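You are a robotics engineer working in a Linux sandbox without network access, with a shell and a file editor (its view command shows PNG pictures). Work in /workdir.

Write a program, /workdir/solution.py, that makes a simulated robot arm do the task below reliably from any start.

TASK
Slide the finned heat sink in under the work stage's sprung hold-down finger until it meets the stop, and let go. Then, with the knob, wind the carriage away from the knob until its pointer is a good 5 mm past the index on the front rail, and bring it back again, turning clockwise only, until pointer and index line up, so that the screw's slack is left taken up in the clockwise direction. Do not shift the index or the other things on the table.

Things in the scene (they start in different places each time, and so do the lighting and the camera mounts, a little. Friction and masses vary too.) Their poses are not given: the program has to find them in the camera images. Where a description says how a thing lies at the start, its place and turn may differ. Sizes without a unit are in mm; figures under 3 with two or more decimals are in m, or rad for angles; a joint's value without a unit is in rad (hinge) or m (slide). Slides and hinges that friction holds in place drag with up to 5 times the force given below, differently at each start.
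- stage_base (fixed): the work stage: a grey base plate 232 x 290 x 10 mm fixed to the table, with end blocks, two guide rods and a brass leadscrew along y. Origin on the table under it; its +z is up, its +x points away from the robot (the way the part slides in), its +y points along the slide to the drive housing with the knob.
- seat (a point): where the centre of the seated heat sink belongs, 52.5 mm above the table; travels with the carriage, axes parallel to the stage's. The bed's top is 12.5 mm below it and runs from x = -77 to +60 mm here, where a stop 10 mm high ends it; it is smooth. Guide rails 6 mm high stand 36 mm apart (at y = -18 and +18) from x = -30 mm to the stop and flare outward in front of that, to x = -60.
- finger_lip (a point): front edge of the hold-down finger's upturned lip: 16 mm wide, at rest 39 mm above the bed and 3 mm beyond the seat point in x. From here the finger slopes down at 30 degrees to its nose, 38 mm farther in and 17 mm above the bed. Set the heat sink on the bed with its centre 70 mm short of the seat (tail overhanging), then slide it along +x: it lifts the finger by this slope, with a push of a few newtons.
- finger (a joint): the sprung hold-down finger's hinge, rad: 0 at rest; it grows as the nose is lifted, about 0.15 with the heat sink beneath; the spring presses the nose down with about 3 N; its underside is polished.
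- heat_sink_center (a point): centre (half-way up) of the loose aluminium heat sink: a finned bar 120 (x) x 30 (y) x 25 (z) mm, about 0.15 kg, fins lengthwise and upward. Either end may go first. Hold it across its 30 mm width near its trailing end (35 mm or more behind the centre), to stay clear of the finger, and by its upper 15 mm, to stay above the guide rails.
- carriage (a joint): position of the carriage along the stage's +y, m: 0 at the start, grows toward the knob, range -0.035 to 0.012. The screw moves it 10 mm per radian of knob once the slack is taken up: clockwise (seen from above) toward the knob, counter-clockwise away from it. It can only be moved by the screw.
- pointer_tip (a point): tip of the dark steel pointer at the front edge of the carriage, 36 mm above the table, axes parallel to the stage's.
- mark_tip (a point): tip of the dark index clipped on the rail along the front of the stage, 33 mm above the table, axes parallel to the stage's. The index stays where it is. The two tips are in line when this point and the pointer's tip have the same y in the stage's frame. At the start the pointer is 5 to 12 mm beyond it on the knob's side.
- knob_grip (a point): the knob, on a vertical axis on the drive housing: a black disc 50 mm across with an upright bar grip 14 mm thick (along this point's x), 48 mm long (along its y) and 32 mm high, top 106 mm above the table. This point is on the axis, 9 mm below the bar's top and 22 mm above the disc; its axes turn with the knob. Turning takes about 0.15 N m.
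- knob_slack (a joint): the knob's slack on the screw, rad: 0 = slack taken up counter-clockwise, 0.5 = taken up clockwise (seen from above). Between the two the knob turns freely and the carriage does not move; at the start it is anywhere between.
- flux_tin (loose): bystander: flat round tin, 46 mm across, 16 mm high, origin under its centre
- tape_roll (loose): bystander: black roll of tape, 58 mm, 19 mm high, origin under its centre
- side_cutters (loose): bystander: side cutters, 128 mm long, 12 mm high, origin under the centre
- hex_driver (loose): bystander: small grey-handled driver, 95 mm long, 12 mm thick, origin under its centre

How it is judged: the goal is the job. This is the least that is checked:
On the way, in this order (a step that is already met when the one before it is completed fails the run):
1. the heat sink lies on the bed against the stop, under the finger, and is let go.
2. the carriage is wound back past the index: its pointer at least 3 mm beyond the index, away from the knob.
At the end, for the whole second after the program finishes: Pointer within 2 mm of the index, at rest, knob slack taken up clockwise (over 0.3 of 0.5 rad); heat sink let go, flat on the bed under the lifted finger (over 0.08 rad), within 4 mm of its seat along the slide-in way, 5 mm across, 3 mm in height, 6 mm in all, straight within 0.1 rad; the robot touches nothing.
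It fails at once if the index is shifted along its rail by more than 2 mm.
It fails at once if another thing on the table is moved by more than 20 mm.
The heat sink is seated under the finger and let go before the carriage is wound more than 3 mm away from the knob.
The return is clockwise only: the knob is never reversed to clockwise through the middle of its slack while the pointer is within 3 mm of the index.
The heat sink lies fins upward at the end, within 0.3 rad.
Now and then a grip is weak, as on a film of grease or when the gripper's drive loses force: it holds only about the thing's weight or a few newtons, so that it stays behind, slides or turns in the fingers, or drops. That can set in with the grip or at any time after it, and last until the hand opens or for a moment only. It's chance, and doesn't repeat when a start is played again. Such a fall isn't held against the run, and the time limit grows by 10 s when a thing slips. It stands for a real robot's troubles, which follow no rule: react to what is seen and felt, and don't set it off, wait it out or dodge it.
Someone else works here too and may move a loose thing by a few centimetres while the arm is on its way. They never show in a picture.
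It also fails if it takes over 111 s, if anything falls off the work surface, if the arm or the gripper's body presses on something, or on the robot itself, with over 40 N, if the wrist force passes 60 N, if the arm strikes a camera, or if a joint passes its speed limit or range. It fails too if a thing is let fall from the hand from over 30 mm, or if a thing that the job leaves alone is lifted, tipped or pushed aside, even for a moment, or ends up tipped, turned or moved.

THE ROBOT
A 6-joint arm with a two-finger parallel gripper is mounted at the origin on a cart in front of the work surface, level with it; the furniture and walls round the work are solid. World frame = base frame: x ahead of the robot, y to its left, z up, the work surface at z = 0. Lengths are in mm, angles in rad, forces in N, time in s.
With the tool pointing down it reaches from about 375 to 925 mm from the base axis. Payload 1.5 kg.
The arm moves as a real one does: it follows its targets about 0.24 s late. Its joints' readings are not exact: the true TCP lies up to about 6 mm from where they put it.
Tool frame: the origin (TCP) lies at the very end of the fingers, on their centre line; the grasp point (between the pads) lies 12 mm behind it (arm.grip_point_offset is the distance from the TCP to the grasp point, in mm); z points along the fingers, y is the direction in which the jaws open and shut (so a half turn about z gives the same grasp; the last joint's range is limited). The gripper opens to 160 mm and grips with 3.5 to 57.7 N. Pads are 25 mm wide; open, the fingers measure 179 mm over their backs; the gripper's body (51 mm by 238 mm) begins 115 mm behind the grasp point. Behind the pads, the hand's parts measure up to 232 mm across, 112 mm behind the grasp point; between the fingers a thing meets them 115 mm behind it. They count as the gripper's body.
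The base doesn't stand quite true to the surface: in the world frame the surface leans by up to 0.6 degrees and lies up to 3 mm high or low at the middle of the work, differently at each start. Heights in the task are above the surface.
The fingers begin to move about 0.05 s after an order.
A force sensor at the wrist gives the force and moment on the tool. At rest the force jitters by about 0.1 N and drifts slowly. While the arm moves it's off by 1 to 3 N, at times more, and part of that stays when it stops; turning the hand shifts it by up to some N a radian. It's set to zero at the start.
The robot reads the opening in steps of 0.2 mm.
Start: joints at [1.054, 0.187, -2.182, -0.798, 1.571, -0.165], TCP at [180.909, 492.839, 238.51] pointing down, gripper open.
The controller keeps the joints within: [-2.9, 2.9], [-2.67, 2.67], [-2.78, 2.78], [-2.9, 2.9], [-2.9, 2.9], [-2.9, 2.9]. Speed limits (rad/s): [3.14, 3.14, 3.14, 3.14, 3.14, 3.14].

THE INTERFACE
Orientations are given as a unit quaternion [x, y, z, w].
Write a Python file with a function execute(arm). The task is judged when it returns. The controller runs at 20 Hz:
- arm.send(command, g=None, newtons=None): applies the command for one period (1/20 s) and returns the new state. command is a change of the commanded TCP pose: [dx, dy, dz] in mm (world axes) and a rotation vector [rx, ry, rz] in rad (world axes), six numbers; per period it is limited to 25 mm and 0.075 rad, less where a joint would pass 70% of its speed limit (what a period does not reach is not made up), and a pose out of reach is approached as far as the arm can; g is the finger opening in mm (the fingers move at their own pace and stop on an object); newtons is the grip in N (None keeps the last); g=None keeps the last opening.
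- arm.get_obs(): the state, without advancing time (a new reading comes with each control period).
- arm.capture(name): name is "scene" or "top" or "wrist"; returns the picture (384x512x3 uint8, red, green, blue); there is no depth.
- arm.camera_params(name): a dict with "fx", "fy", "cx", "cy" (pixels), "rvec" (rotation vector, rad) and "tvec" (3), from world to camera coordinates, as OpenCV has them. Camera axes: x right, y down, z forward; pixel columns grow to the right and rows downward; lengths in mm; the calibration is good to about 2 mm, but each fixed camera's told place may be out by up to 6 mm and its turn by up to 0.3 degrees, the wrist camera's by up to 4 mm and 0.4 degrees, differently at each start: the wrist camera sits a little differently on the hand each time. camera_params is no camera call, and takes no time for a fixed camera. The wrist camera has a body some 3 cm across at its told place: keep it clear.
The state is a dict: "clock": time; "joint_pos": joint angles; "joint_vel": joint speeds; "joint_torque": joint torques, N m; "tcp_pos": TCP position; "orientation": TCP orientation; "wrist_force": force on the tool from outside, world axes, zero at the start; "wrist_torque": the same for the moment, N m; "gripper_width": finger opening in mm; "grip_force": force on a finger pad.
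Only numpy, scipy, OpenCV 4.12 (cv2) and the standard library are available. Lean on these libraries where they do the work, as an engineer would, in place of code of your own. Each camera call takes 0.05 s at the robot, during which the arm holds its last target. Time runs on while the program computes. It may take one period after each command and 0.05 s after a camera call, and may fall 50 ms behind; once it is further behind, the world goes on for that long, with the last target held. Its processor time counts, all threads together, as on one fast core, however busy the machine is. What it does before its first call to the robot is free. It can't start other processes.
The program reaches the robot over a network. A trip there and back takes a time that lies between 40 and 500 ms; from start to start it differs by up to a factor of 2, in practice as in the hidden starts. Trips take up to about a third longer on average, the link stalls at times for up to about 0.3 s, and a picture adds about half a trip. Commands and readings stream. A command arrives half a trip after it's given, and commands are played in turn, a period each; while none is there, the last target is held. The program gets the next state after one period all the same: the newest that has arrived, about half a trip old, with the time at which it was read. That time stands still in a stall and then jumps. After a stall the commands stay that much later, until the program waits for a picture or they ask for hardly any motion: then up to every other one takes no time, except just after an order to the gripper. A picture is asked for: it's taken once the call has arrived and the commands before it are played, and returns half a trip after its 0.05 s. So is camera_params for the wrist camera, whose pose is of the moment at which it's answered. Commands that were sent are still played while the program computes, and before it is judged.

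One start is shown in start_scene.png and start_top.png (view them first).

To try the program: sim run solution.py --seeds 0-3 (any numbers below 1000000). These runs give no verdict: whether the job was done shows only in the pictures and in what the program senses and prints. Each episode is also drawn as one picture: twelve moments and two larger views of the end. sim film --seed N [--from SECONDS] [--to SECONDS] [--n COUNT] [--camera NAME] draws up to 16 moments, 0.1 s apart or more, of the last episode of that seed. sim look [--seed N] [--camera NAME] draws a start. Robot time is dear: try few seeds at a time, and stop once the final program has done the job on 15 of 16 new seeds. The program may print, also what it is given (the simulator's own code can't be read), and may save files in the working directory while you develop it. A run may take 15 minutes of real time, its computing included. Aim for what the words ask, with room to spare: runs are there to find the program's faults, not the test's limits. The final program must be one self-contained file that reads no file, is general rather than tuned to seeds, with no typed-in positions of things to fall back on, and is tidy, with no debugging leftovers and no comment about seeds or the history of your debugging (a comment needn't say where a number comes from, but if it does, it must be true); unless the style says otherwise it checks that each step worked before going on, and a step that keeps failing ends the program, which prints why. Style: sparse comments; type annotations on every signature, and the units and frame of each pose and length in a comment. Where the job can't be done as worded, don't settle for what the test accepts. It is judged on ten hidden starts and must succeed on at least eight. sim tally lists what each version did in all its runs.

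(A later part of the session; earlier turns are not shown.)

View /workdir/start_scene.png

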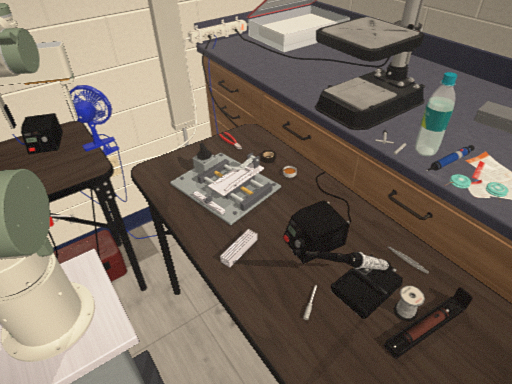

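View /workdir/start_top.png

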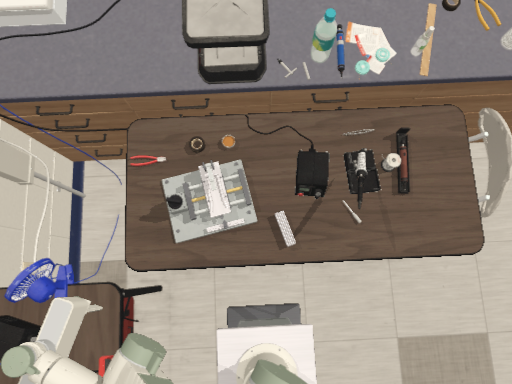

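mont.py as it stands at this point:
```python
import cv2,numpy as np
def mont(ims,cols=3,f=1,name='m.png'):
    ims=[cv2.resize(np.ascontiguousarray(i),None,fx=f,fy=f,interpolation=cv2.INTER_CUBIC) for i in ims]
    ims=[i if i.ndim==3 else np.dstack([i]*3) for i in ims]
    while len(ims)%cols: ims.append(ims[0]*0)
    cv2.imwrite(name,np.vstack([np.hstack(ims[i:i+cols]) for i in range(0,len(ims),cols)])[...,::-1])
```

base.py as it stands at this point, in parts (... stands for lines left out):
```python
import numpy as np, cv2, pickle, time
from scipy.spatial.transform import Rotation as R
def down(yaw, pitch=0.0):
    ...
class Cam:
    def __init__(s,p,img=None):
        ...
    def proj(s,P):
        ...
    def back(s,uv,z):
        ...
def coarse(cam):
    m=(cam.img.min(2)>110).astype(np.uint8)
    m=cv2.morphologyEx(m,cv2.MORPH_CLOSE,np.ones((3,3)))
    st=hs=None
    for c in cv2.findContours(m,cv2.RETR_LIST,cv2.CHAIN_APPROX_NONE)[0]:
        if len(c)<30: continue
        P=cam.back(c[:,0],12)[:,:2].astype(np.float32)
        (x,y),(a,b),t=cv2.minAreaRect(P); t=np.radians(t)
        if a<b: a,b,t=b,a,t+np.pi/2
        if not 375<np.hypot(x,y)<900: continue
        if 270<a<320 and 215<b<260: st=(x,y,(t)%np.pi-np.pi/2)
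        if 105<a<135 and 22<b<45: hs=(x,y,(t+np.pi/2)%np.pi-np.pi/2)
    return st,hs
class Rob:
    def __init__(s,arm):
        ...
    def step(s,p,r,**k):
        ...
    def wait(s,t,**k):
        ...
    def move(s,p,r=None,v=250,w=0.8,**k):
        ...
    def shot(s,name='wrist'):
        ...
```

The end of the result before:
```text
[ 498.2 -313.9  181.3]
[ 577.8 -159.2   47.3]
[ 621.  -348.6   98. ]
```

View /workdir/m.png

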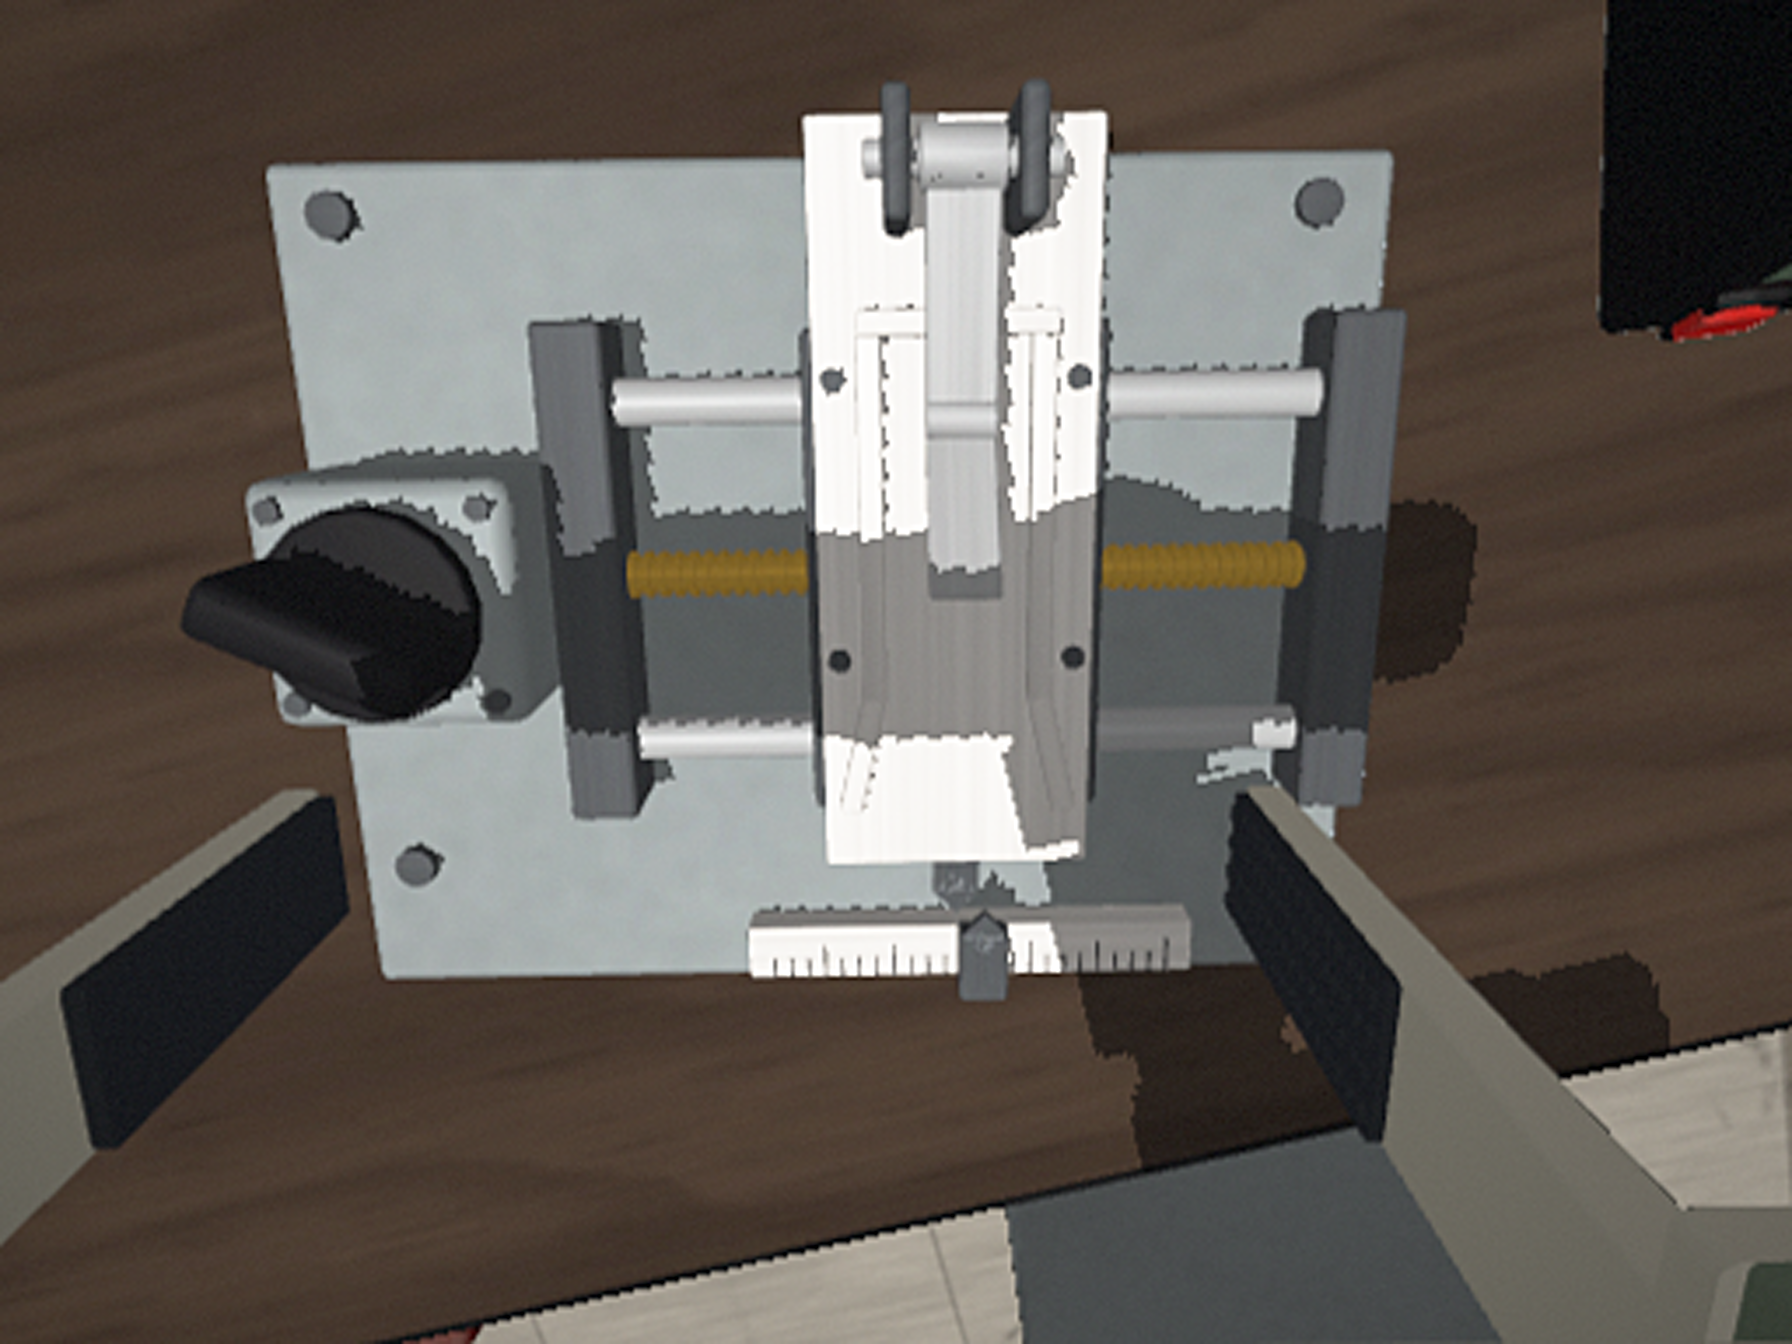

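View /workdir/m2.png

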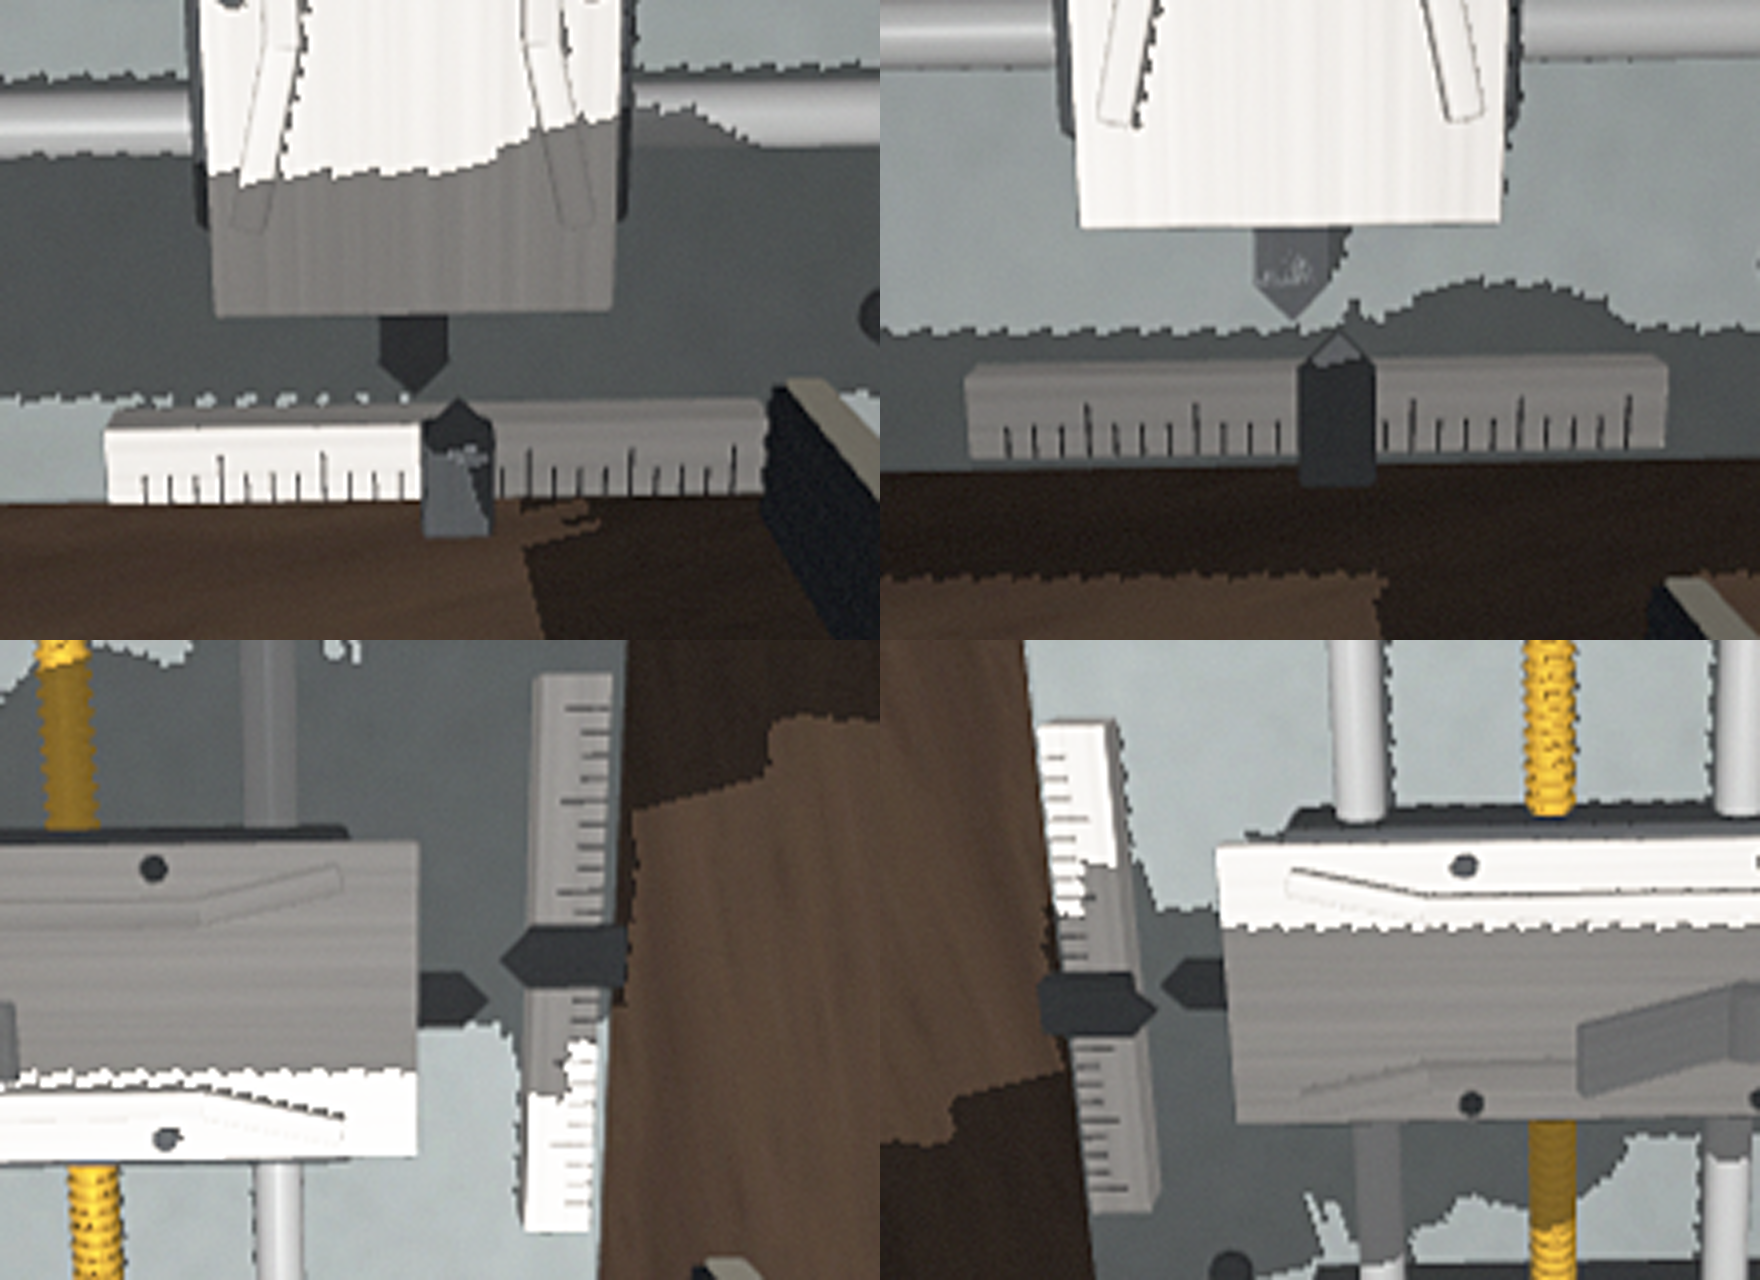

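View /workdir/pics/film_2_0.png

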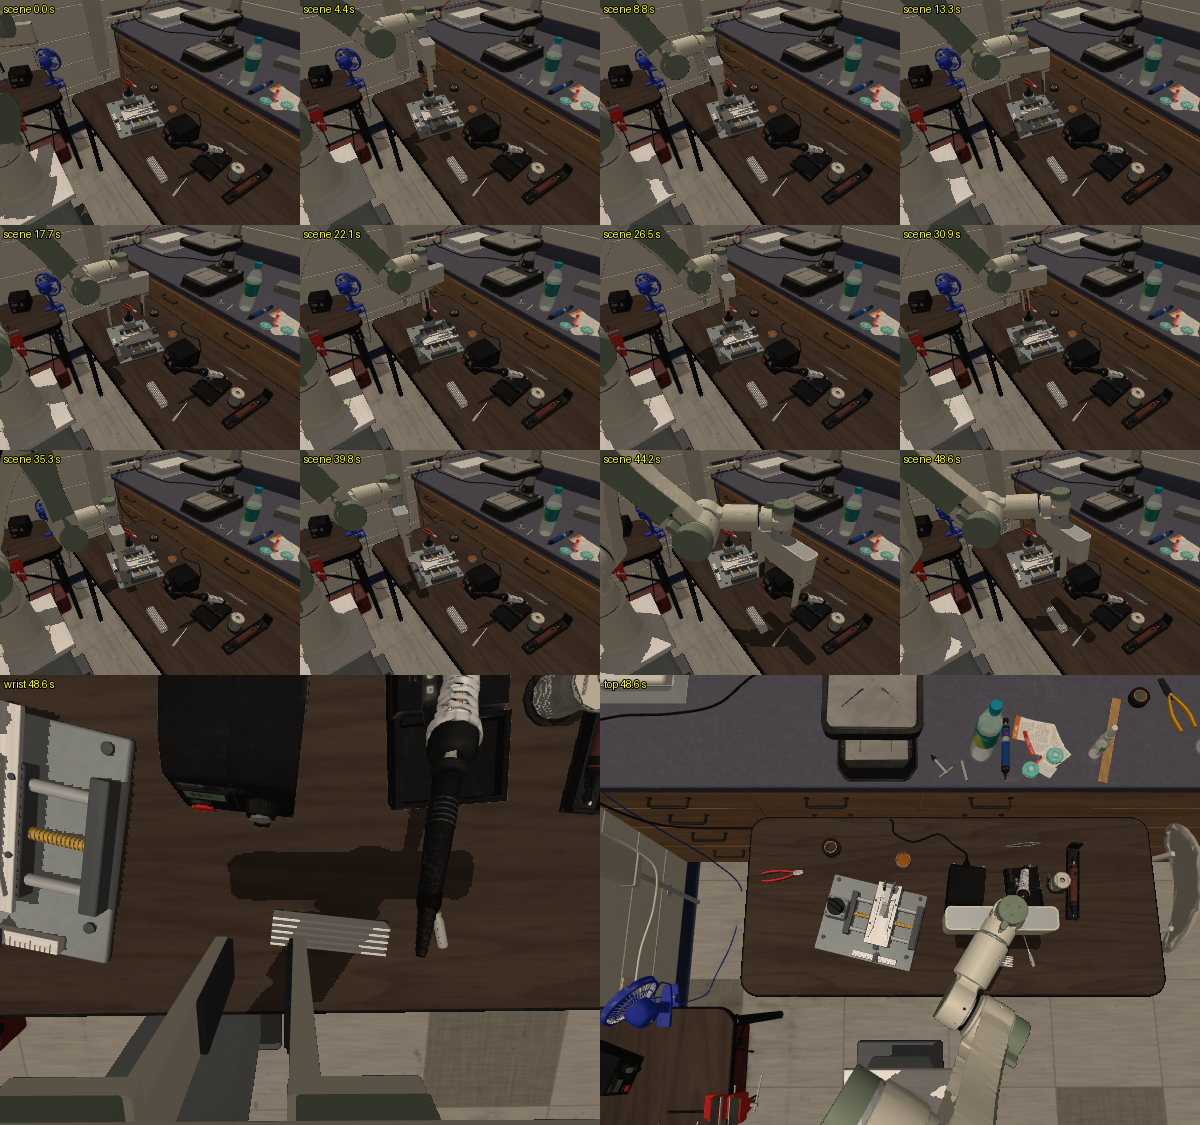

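```bash
cd /workdir; time (for s in $(seq 10 33); do sim look --seed $s --camera top >/dev/null; done); python3 -c "
from mont import *
mont([cv2.imread(f'pics/look_{i}.png')[115:290,110:420,::-1] for i in range(10,34)],4,1.6)
import pickle
from base import *
s,_,st,hs=pickle.load(open('d/e1.pk','rb'))
mont([s[15][1][200:384,0:184],s[15][1][200:384,328:],s[17][1][100:284,150:334],s[13][1][200:384,120:304]],2,5,name='m2.png')
Rs=R.from_euler('z',st[2])
c=Cam(s[3][2])
for n,uv,z in [('plate',(268,167),10),('plate',(1392,151),10),('plate',(385,978),10),('bed',(803,116),40),('bed',(1107,113),40),('bed',(828,863),40),('bed',(1084,860),40),('screw',(833,379),40),('screw',(1073,657),40),('blk',(529,323),38),('blk',(598,323),38),('blk',(574,817),38),('blk2',(1338,311),38),('blk2',(1405,311),38),('rail',(750,927),28),('rail',(750,975),28),('rail',(1190,921),28),('idx',(961,999),33),('idx',(1007,999),33),('idx',(985,911),33),('disc',(365,613),74),('hous',(247,481),66),('hous',(520,722),66)]:
    print(n,Rs.inv().apply(c.back((np.array(uv)+.5)/3.5-.5,z)-[st[0],st[1],0]).round(1))
"
```

View /workdir/m.png

View /workdir/m2.png

```text
plate [100.7 141.7  10. ]
plate [ 104.3 -148.7   10. ]
plate [-133.5  139.    10. ]
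bed [107.3   0.7  40. ]
bed [107.9 -70.   40. ]
bed [-81.1  -1.8  40. ]
bed [-80.2 -72.2  40. ]
screw [48.  -5.4 40. ]
screw [-22.6 -67.   40. ]
blk [61.3 68.9 38. ]
blk [61.3 52.  38. ]
blk [-68.3  67.6  38. ]
blk2 [  64.  -128.7   38. ]
blk2 [  64. -145.   38.]
rail [-106.7   22.    28. ]
rail [-122.3   22.6   28. ]
rail [-104.9 -105.8   28. ]
idx [-127.3  -39.3   33. ]
idx [-127.3  -52.8   33. ]
idx [-99.1 -45.8  33. ]
disc [ -3.4 101.   74. ]
hous [ 25.9 128.1  66. ]
hous [-32.2  70.4  66. ]

real	0m55.374s
user	0m0.628s
sys	0m0.123s
```

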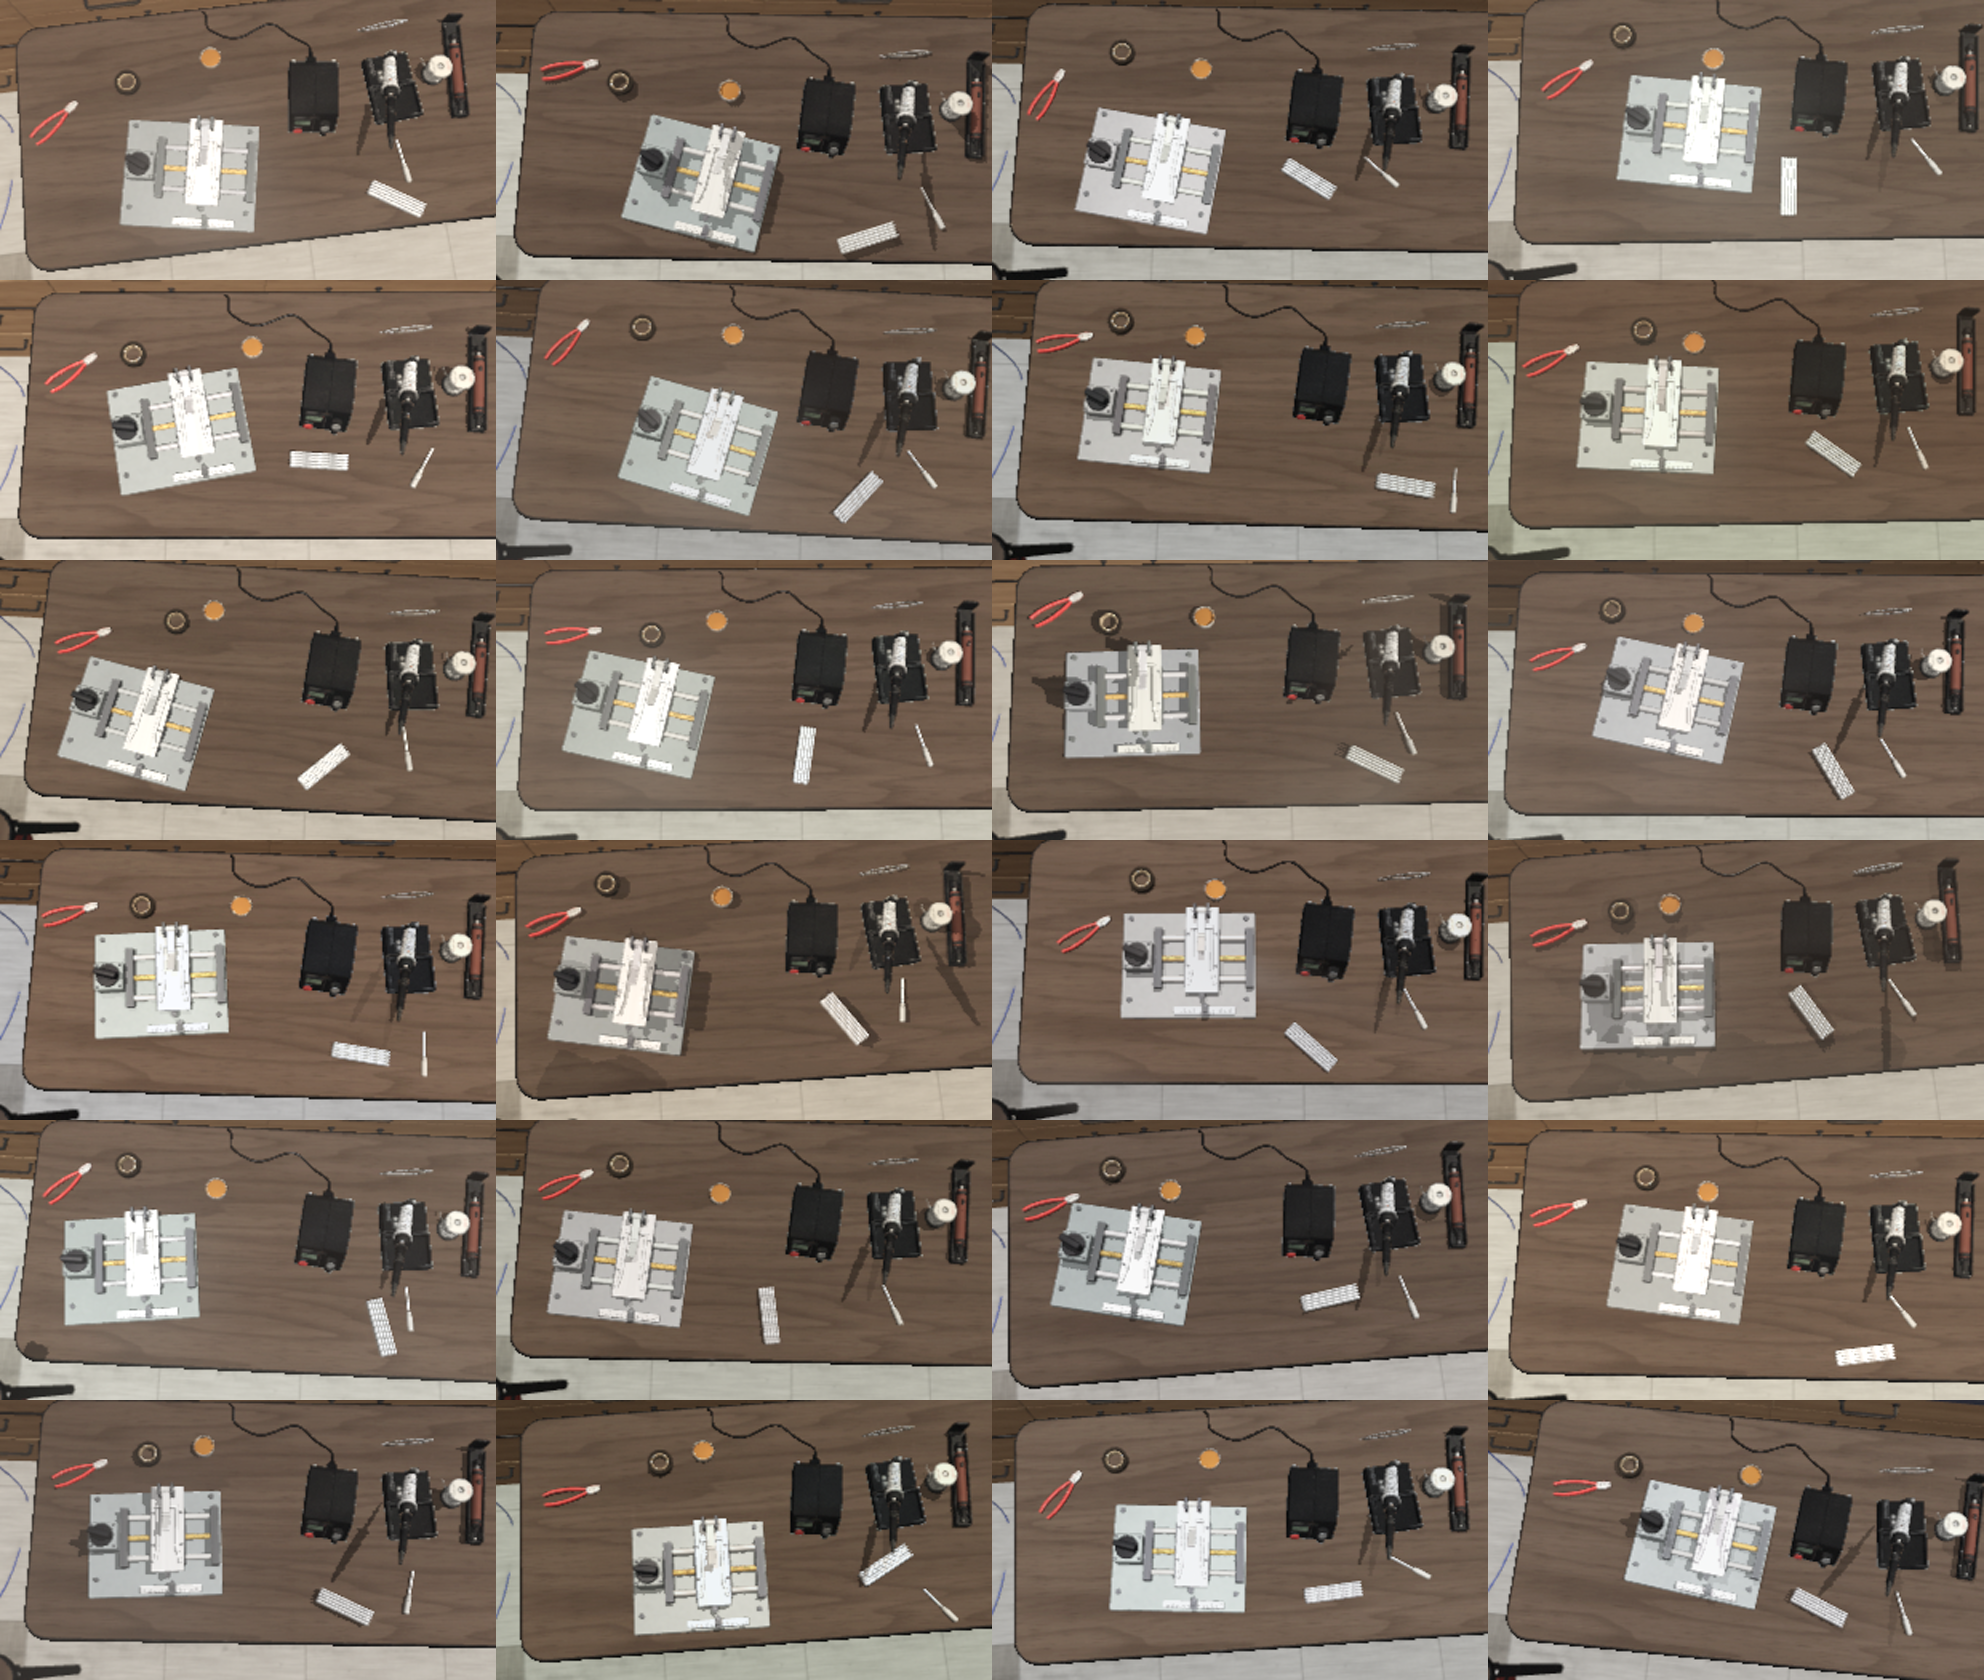

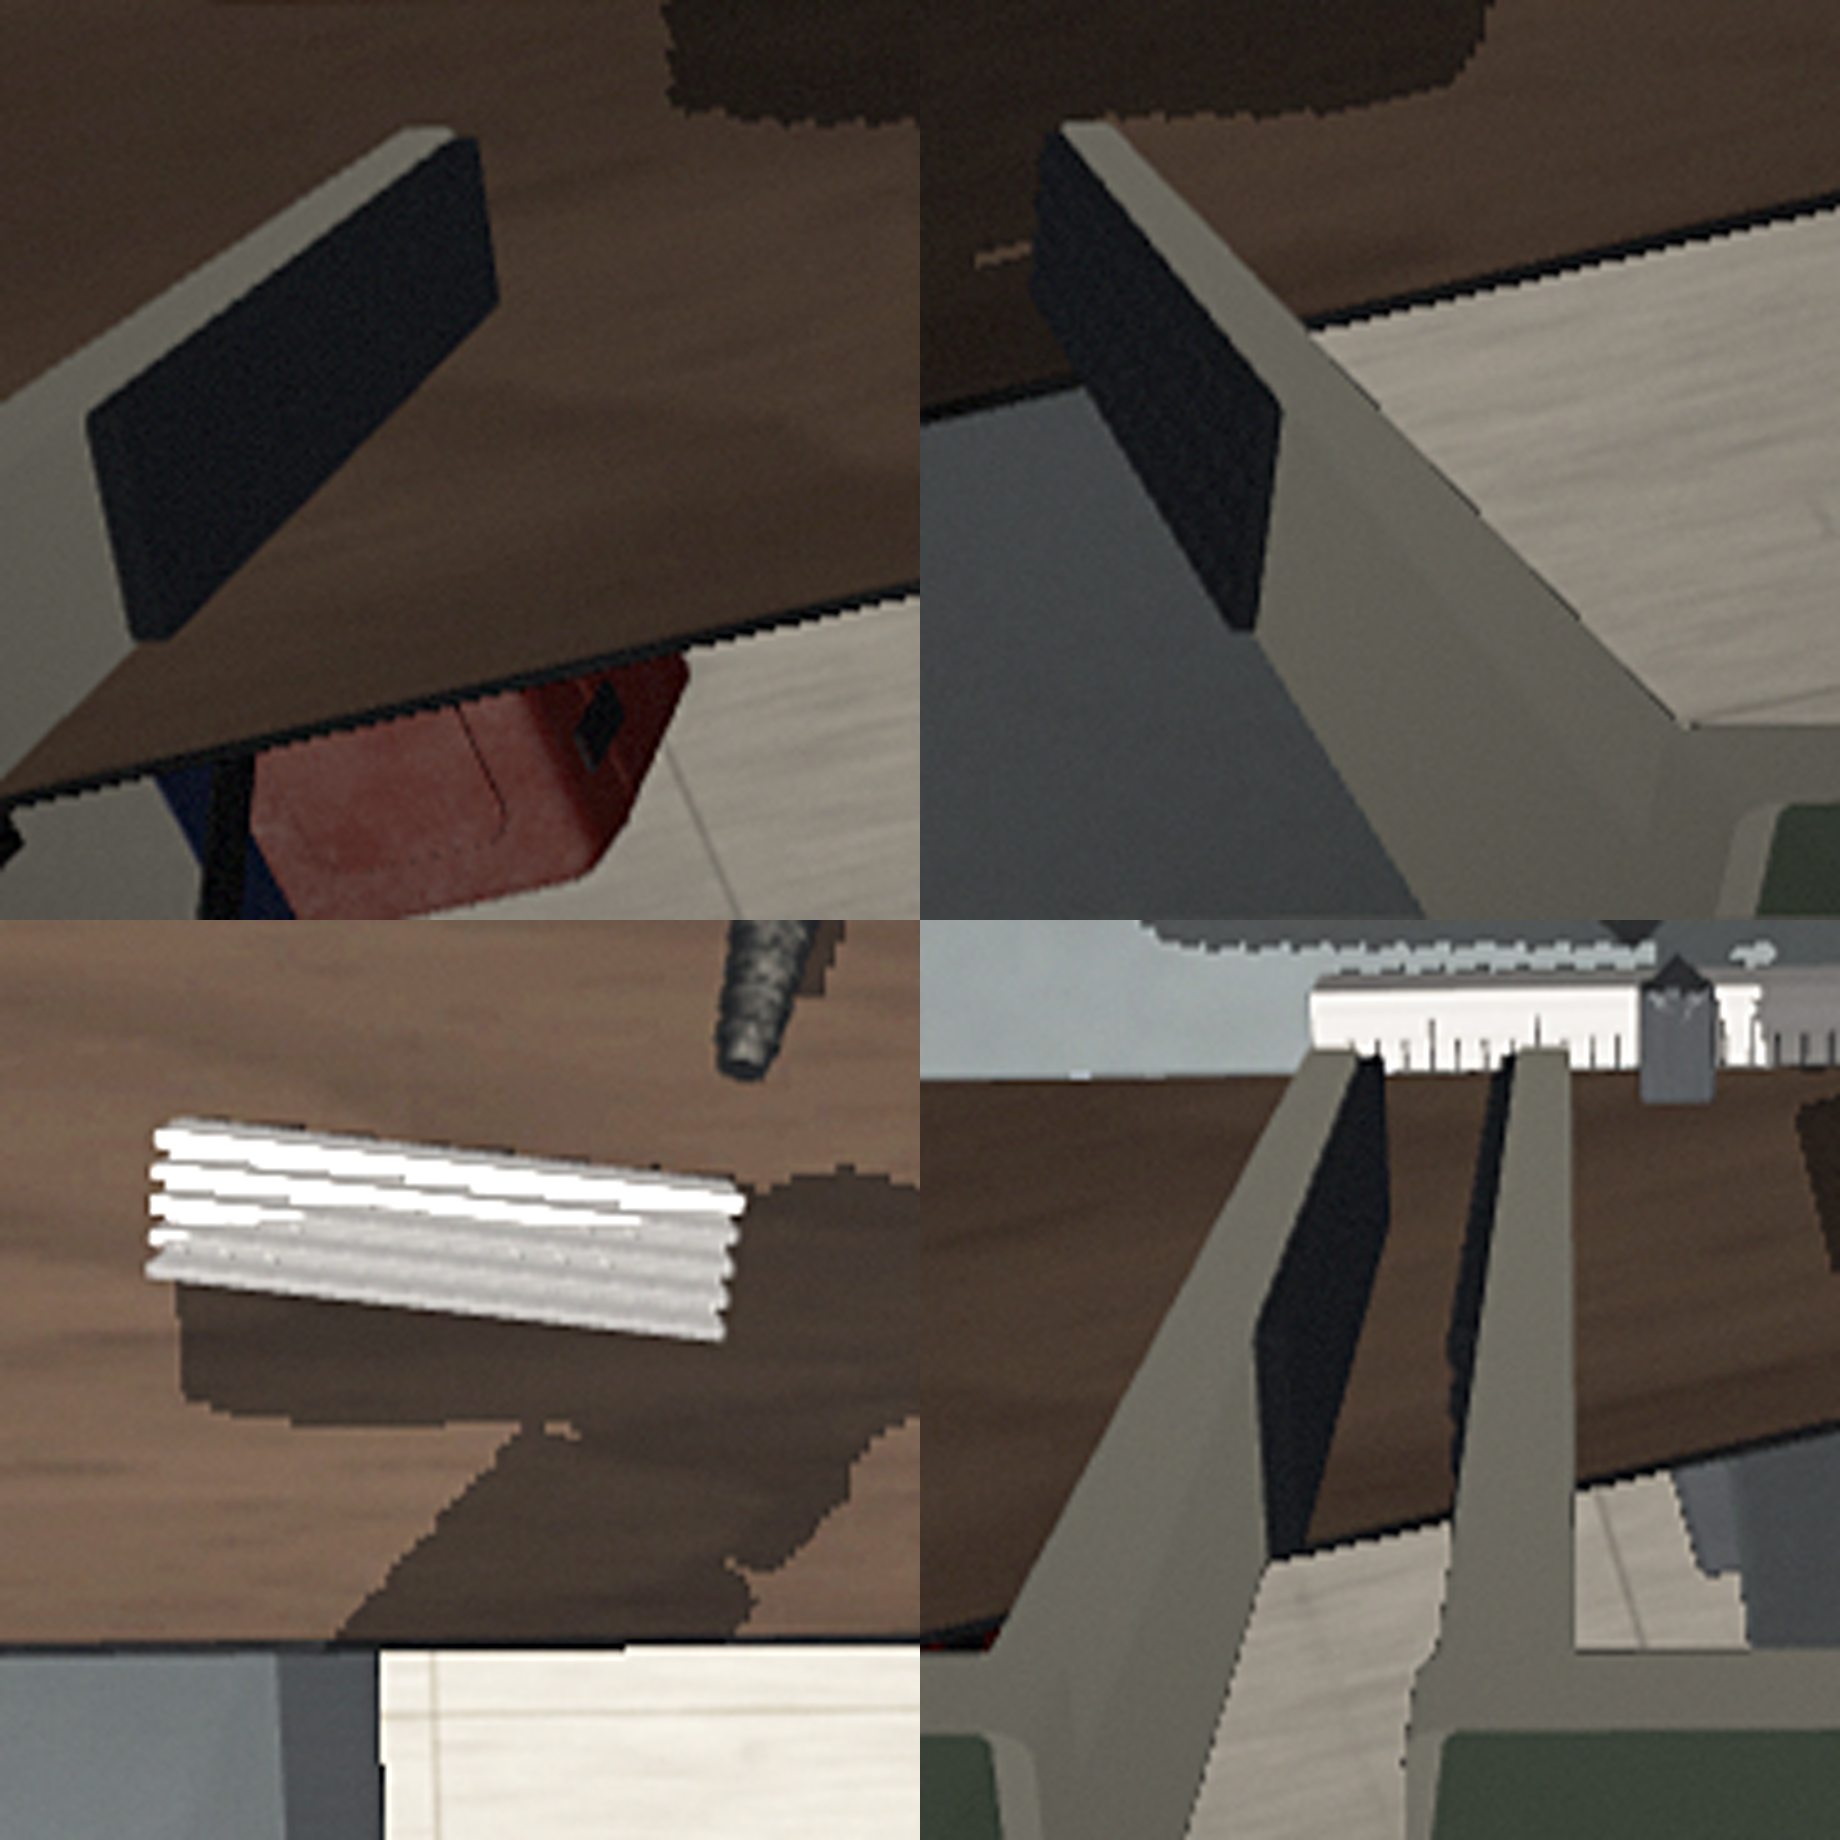

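```bash
cd /workdir; sed -i 's/m=(cam.img.min(2)>110)/m=(cam.img.min(2)>95)/; s/105<a<135/95<a<135/' base.py; cat base.py > e2.py; cat >> e2.py <<'E'
def execute(arm):
    r=Rob(arm); c=r.shot('top'); r.shot('scene'); st,hs=coarse(c); print(st,hs)
    try:
        S=lambda x,y,z: np.r_[st[0],st[1],0]+R.from_euler('z',st[2]).apply([x,y,z])
        for (x,y,z,a,g) in [(40,115,135,0,160),(-80,-10,130,0,160),(-10,0,130,1.3,160),(-10,0,130,-1.3,160),(-115,-20,75,0,100)]:
            r.move(S(x,y,z),down(st[2]+a),g=g); r.wait(.8); r.shot()
        r.move(S(-115,-20,220));r.move([hs[0]-30,hs[1],220],down(0),g=160); r.wait(.5); r.shot()
    finally:
        pickle.dump((r.shots,r.log,st,hs),open('d/e2_%d.pk'%int(c.K[0,0]*1000),'wb')); print(int(c.K[0,0]*1000))
E
sim run e2.py --seeds 20,25,23,31,26,11 | grep -v "^    [3-7] "; python3 -c "
import pickle,glob;from mont import *
S=[pickle.load(open(f,'rb'))[0] for f in sorted(glob.glob('d/e2_*'))]
mont([s[i][1] for s in S if len(s)>7 for i in (1,2,3,7)],4,0.95)"
```

View /workdir/m.png

```text
seed 20: ran (23.28 s)
  peaks (forces smoothed over 0.04 s; joint_speed as a share of its limit): {'wrist_N': 2.26, 'joint_speed': 0.4}; upsets: ['heat_sink was moved 26 mm at 20.3 s']
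  printed:
    (589.5169067382812, 193.67630004882812, np.float64(0.013493514236807336)) (436.7438049316406, -330.1405334472656, np.float64(1.1011786280700133))
    2 4.28 err [-0.06  0.03 -0.03] [0.     0.0001 0.0002] cam [  83.89   22.67 -197.72] [-0.2107 -0.2109  1.5611] [ 0.3 -0.2  0. ] [ 0.33  0.7  -1.73 -0.86  1.57  0.32]
    398629
seed 25: ran (21.95 s)
  peaks (forces smoothed over 0.04 s; joint_speed as a share of its limit): {'wrist_N': 1.29, 'joint_speed': 0.4}
  printed:
    (563.967529296875, 162.88214111328125, np.float64(-0.0656495840315432)) (488.2134094238281, -188.8721923828125, np.float64(0.5426564229379331))
    2 4.13 err [-0.03  0.02  0.01] [ 0.      0.     -0.0001] cam [  83.88   22.66 -197.67] [-0.2107 -0.2109  1.561 ] [-0.3  0.1 -0. ] [ 0.29  0.65 -1.83 -0.91  1.57  0.36]
    398629
seed 23: ran (22.46 s)
  peaks (forces smoothed over 0.04 s; joint_speed as a share of its limit): {'wrist_N': 1.27, 'joint_speed': 0.39}; upsets: ['heat_sink was moved 27 mm at 19.6 s']
  printed:
    (574.0372924804688, 229.80084228515625, np.float64(-0.19723051453796026)) (476.2090148925781, -252.29052734375, np.float64(0.6082082689574704))
    2 4.08 err [-0.   -0.03  0.01] [-0. -0.  0.] cam [  83.86   22.63 -197.67] [-0.2107 -0.211   1.561 ] [-0.3 -0.4  0.1] [ 0.36  0.73 -1.67 -0.82  1.57  0.56]
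    398629
seed 31: ran (23.28 s)
  peaks (forces smoothed over 0.04 s; joint_speed as a share of its limit): {'wrist_N': 1.3, 'joint_speed': 0.42}; upsets: ['heat_sink was moved 18 mm at 20.6 s']
  printed:
    (521.76416015625, 76.65411376953125, np.float64(-0.014263491324300936)) (509.6781005859375, -329.15618896484375, np.float64(-1.072023305851721))
    2 4.41 err [0.02 0.01 0.02] [ 0.0001 -0.      0.0001] cam [  83.85   22.65 -197.66] [-0.2108 -0.211   1.561 ] [-0.  -0.3 -0. ] [ 0.18  0.54 -2.08 -1.05  1.57  0.2 ]
    398629
seed 26: stopped at 1.02 s: the program stopped with an error, or used up its computing time (1.02 s)
  peaks (forces smoothed over 0.04 s; joint_speed as a share of its limit): {'wrist_N': 0.12, 'joint_speed': 0.0}
  printed:
    Traceback (most recent call last):
      File "/workdir/e2.py", line 55, in execute
        r.move(S(x,y,z),down(st[2]+a),g=g); r.wait(.8); r.shot()
               ~^^^^^^^
      File "/workdir/e2.py", line 53, in <lambda>
        S=lambda x,y,z: np.r_[st[0],st[1],0]+R.from_euler('z',st[2]).apply([x,y,z])
                              ~~^^^
    TypeError: 'NoneType' object is not subscriptable
    None (746.6422119140625, 386.5736083984375, np.float64(-0.7258036755783639))
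    398629
seed 11: ran (21.89 s)
  peaks (forces smoothed over 0.04 s; joint_speed as a share of its limit): {'wrist_N': 1.44, 'joint_speed': 0.46}
  printed:
    (514.3226928710938, 70.51687622070312, np.float64(-0.23350862753923773)) (394.7019348144531, -278.5115661621094, np.float64(-1.2559326553275914))
    2 4.22 err [ 0.03 -0.    0.03] [-0.     -0.0001 -0.    ] cam [  83.85   22.65 -197.65] [-0.2108 -0.211   1.561 ] [-0.3 -0.  -0.1] [ 0.15  0.55 -2.05 -1.03  1.57  0.38]
    398629
seed 11 drawn, picture: /workdir/pics/film_8_11.png
seed 20 drawn, picture: /workdir/pics/film_8_20.png
seed 23 drawn, picture: /workdir/pics/film_8_23.png
seed 25 drawn, picture: /workdir/pics/film_8_25.png
seed 31 drawn, picture: /workdir/pics/film_8_31.png
6 run
```

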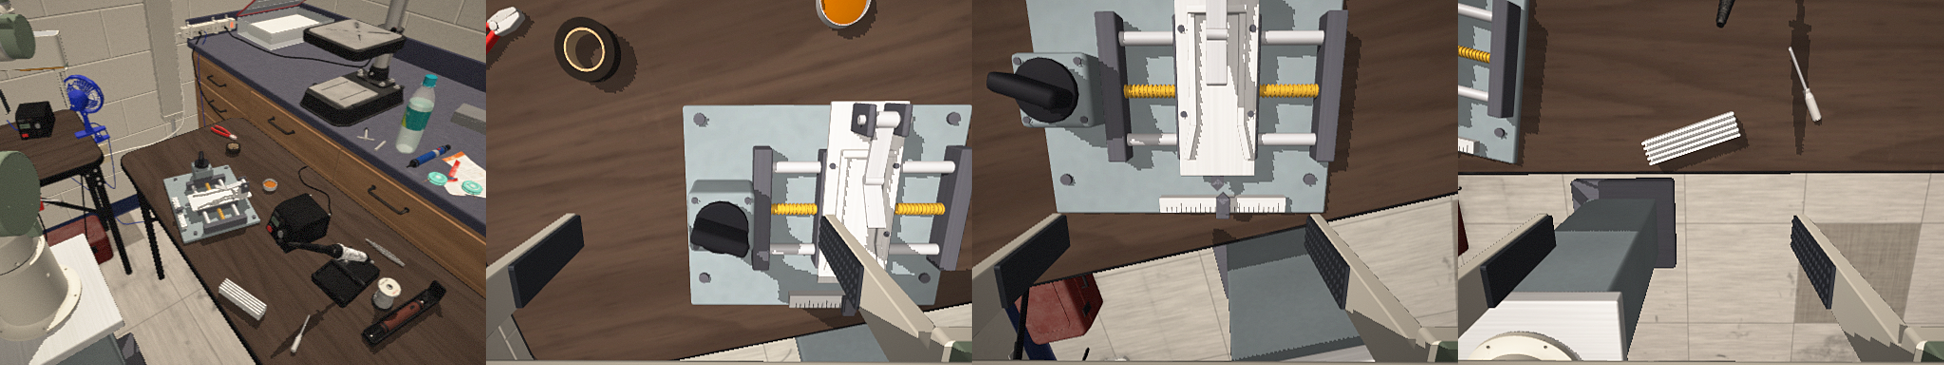

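```bash
cd /workdir; mv d/e2_398629.pk d/e2_s11.pk; cat > core.py <<'E'
from __future__ import annotations

from collections.abc import Callable, Sequence
from dataclasses import dataclass
from typing import Any

import cv2
import numpy as np
from numpy.typing import ArrayLike
from scipy.optimize import least_squares
from scipy.spatial.transform import Rotation

Array = np.ndarray


def pose(x: float = 0.0, y: float = 0.0, z: float = 0.0, yaw: float = 0.0,
         pitch: float = 0.0, roll: float = 0.0) -> Array:
    out = np.eye(4)
    out[:3, :3] = Rotation.from_euler("ZYX", [yaw, pitch, roll]).as_matrix()
    out[:3, 3] = x, y, z
    return out


def apply(frame: Array, points: ArrayLike) -> Array:
    return np.asarray(points, float) @ frame[:3, :3].T + frame[:3, 3]


def sample(image: Array, pixels: Array, outside: float = 0.0) -> Array:
    grid = pixels.reshape(pixels.shape[0], -1, 2).astype(np.float32)
    values = cv2.remap(image, grid, None, cv2.INTER_LINEAR, borderValue=outside)
    return values.reshape(pixels.shape[:-1] + image.shape[2:])


class View:
    def __init__(self, image: Array, intrinsics: Array, camera: Array) -> None:
        self.rgb = image.astype(np.float32)
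        self.grey = self.rgb.mean(axis=2)
        self.log = np.log(self.grey + 25.0)
        self.intrinsics = intrinsics
        self.camera = camera

    def project(self, points: Array) -> Array:
        rays = apply(np.linalg.inv(self.camera), points) @ self.intrinsics.T
        return rays[..., :2] / rays[..., 2:]


def read_camera(params: dict[str, Any]) -> tuple[Array, Array]:
    intrinsics = np.array([[params["fx"], 0, params["cx"]], [0, params["fy"], params["cy"]], [0, 0, 1]])
    to_camera = np.eye(4)
    to_camera[:3, :3] = Rotation.from_rotvec(np.array(params["rvec"])).as_matrix()
    to_camera[:3, 3] = params["tvec"]
    return intrinsics, np.linalg.inv(to_camera)


def grid(*axes: ArrayLike) -> Array:
    return np.stack(np.meshgrid(*axes, indexing="ij"), axis=-1).astype(float)

STAGE_LOOK = ((-128, 104, -145, 145, 0.7), (-65, 65, 54, 70, 0.2), (-65, 65, -141, -125, 0.2),
              (-77, 110, -67, 3, 1.0), (-22, 22, 86, 130, -0.2))
SINK_LOOK = ((-60, 60, -15, 15, 1.0),)

def match_look(view, look, height, centre, span, step, yaws, allowed):
    axis = np.arange(-span, span + 1, step)
    ground = grid(centre[0] + axis, centre[1] + axis, [height])[:, :, 0]
    flat = sample(cv2.GaussianBlur(view.log, (0, 0), 0.7), view.project(ground), float(np.median(view.log)))
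    x0, x1, y0, y1, _ = look[0]
    half = int(np.hypot(max(-x0, x1) + 12, max(-y0, y1) + 12) / step)
    cells = grid(*[np.arange(-half, half + 1) * step] * 2, [0])[:, :, 0]
    centres = ground[half:-half, half:-half]
    permitted = allowed(centres)
    best = (-1.0, np.eye(4))
    for yaw in yaws:
        x, y, _ = np.moveaxis(apply(pose(yaw=-yaw), cells), -1, 0)
        template = np.zeros(x.shape, np.float32)
        for a, b, c, d, shade in look:
            template[(a <= x) & (x <= b) & (c <= y) & (y <= d)] = shade
        mask = (x0 - 12 <= x) & (x <= x1 + 12) & (y0 - 12 <= y) & (y <= y1 + 12)
        score = cv2.matchTemplate(flat-flat.mean(), template, cv2.TM_CCOEFF_NORMED, mask=mask.astype(np.float32))
        score = np.where(permitted & np.isfinite(score), score, -1.0)
        peak = np.unravel_index(score.argmax(), score.shape)
        if score[peak] > best[0]:
            best = (float(score[peak]), pose(*centres[peak][:2], 0, yaw))
    return best
def in_reach(p):
    r=np.hypot(p[...,0],p[...,1]); return (r>340)&(r<850)&(p[...,0]>300)
def yaw_of(T): return np.arctan2(T[1,0],T[0,0])
def coarse2(im,p):
    v=View(im,*read_camera(p))
    t=time.process_time()
    a,st=match_look(v,STAGE_LOOK,15,(600,0),600,5,np.arange(-.6,.61,.05),in_reach)
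    def ok(p):
        q=apply(np.linalg.inv(st),p); return in_reach(p)&((abs(q[...,0]+12)>125)|(abs(q[...,1])>155))
    t1=time.process_time()
    b,hs=match_look(v,SINK_LOOK,20,(600,0),600,4,np.arange(0,np.pi,.1),ok)
    print(round(a,2),st[:2,3],round(yaw_of(st),2),round(b,2),hs[:2,3],round(yaw_of(hs),2),round(t1-t,2),round(time.process_time()-t1,2))
    return (*st[:2,3],yaw_of(st)),(*hs[:2,3],yaw_of(hs))
import time
E
python3 -c "
from core import *
from mont import *
import pickle
p=pickle.load(open('d/e1.pk','rb'))[0][0][2]
o=[]
for i in [1,2,3,4,5,6]+list(range(10,34)):
    im=cv2.imread(f'pics/look_{i}.png')[...,::-1].copy(); print(i,end=' ');st,hs=coarse2(im,p)
"
```

```text
1 0.78 [590. 220.] 0.25 0.89 [ 524. -104.] 0.4 0.18 0.55
2 0.78 [550. 150.] -0.2 0.89 [ 544. -100.] 0.7 0.18 0.54
3 0.83 [600. 210.] 0.05 0.91 [ 428. -164.] 1.1 0.17 0.54
4 0.81 [500. 220.] -0.15 0.91 [ 472. -176.] 2.8 0.17 0.53
5 0.8 [540. 270.] -0.1 0.92 [ 456. -148.] 1.2 0.17 0.54
6 0.81 [585. 170.] -0.1 0.92 [ 468. -200.] 2.2 0.17 0.54
10 0.84 [535. 120.] -0.05 0.9 [ 468. -320.] 1.1 0.17 0.56
11 0.81 [520.  85.] -0.25 0.87 [ 388. -260.] 1.9 0.17 0.56
12 0.82 [550. 185.] -0.2 0.91 [ 512. -152.] 1.0 0.17 0.54
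13 0.83 [630.  95.] -0.1 0.9 [ 496. -120.] 3.1 0.17 0.54
14 0.82 [590. 145.] 0.15 0.89 [ 508. -160.] 1.5 0.17 0.55
15 0.84 [560.  90.] -0.3 0.9 [ 432. -248.] 2.4 0.16 0.55
16 0.8 [625. 190.] -0.1 0.93 [ 456. -356.] 1.4 0.17 0.56
17 0.8 [620. 185.] -0.05 0.89 [ 524. -212.] 0.9 0.17 0.57
18 0.81 [565. 235.] -0.3 0.91 [ 452. -164.] 2.2 0.17 0.55
19 0.82 [585. 220.] -0.25 0.9 [ 476. -132.] 3.0 0.18 0.56
20 0.76 [605. 230.] 0.0 0.9 [ 460. -292.] 1.1 0.17 0.56
21 0.81 [615. 140.] -0.2 0.9 [ 444. -212.] 0.5 0.17 0.55
22 0.82 [605. 185.] 0.05 0.9 [ 436. -244.] 1.4 0.17 0.55
23 0.78 [580. 260.] -0.15 0.87 [ 512. -220.] 0.7 0.17 0.54
24 0.81 [645. 105.] 0.0 0.91 [ 456. -156.] 0.8 0.17 0.55
25 0.82 [580. 185.] 0.0 0.89 [ 528. -168.] 0.6 0.17 0.54
26 0.82 [595. 250.] 0.05 0.91 [ 452. -288.] 0.2 0.17 0.54
27 0.79 [595. 260.] -0.1 0.92 [480. -60.] 0.1 0.17 0.57
28 0.78 [605. 240.] -0.15 0.91 [ 516. -200.] 1.8 0.17 0.55
29 0.84 [605. 115.] -0.15 0.92 [ 396. -276.] 1.7 0.18 0.56
30 0.81 [605. 195.] 0.0 0.9 [ 452. -212.] 1.1 0.17 0.55
31 0.82 [530.  90.] 0.05 0.89 [ 544. -312.] 2.1 0.18 0.56
32 0.83 [575. 125.] -0.05 0.93 [ 484. -204.] 1.7 0.17 0.56
33 0.8 [605.  65.] -0.25 0.91 [ 452. -184.] 1.1 0.17 0.55
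```

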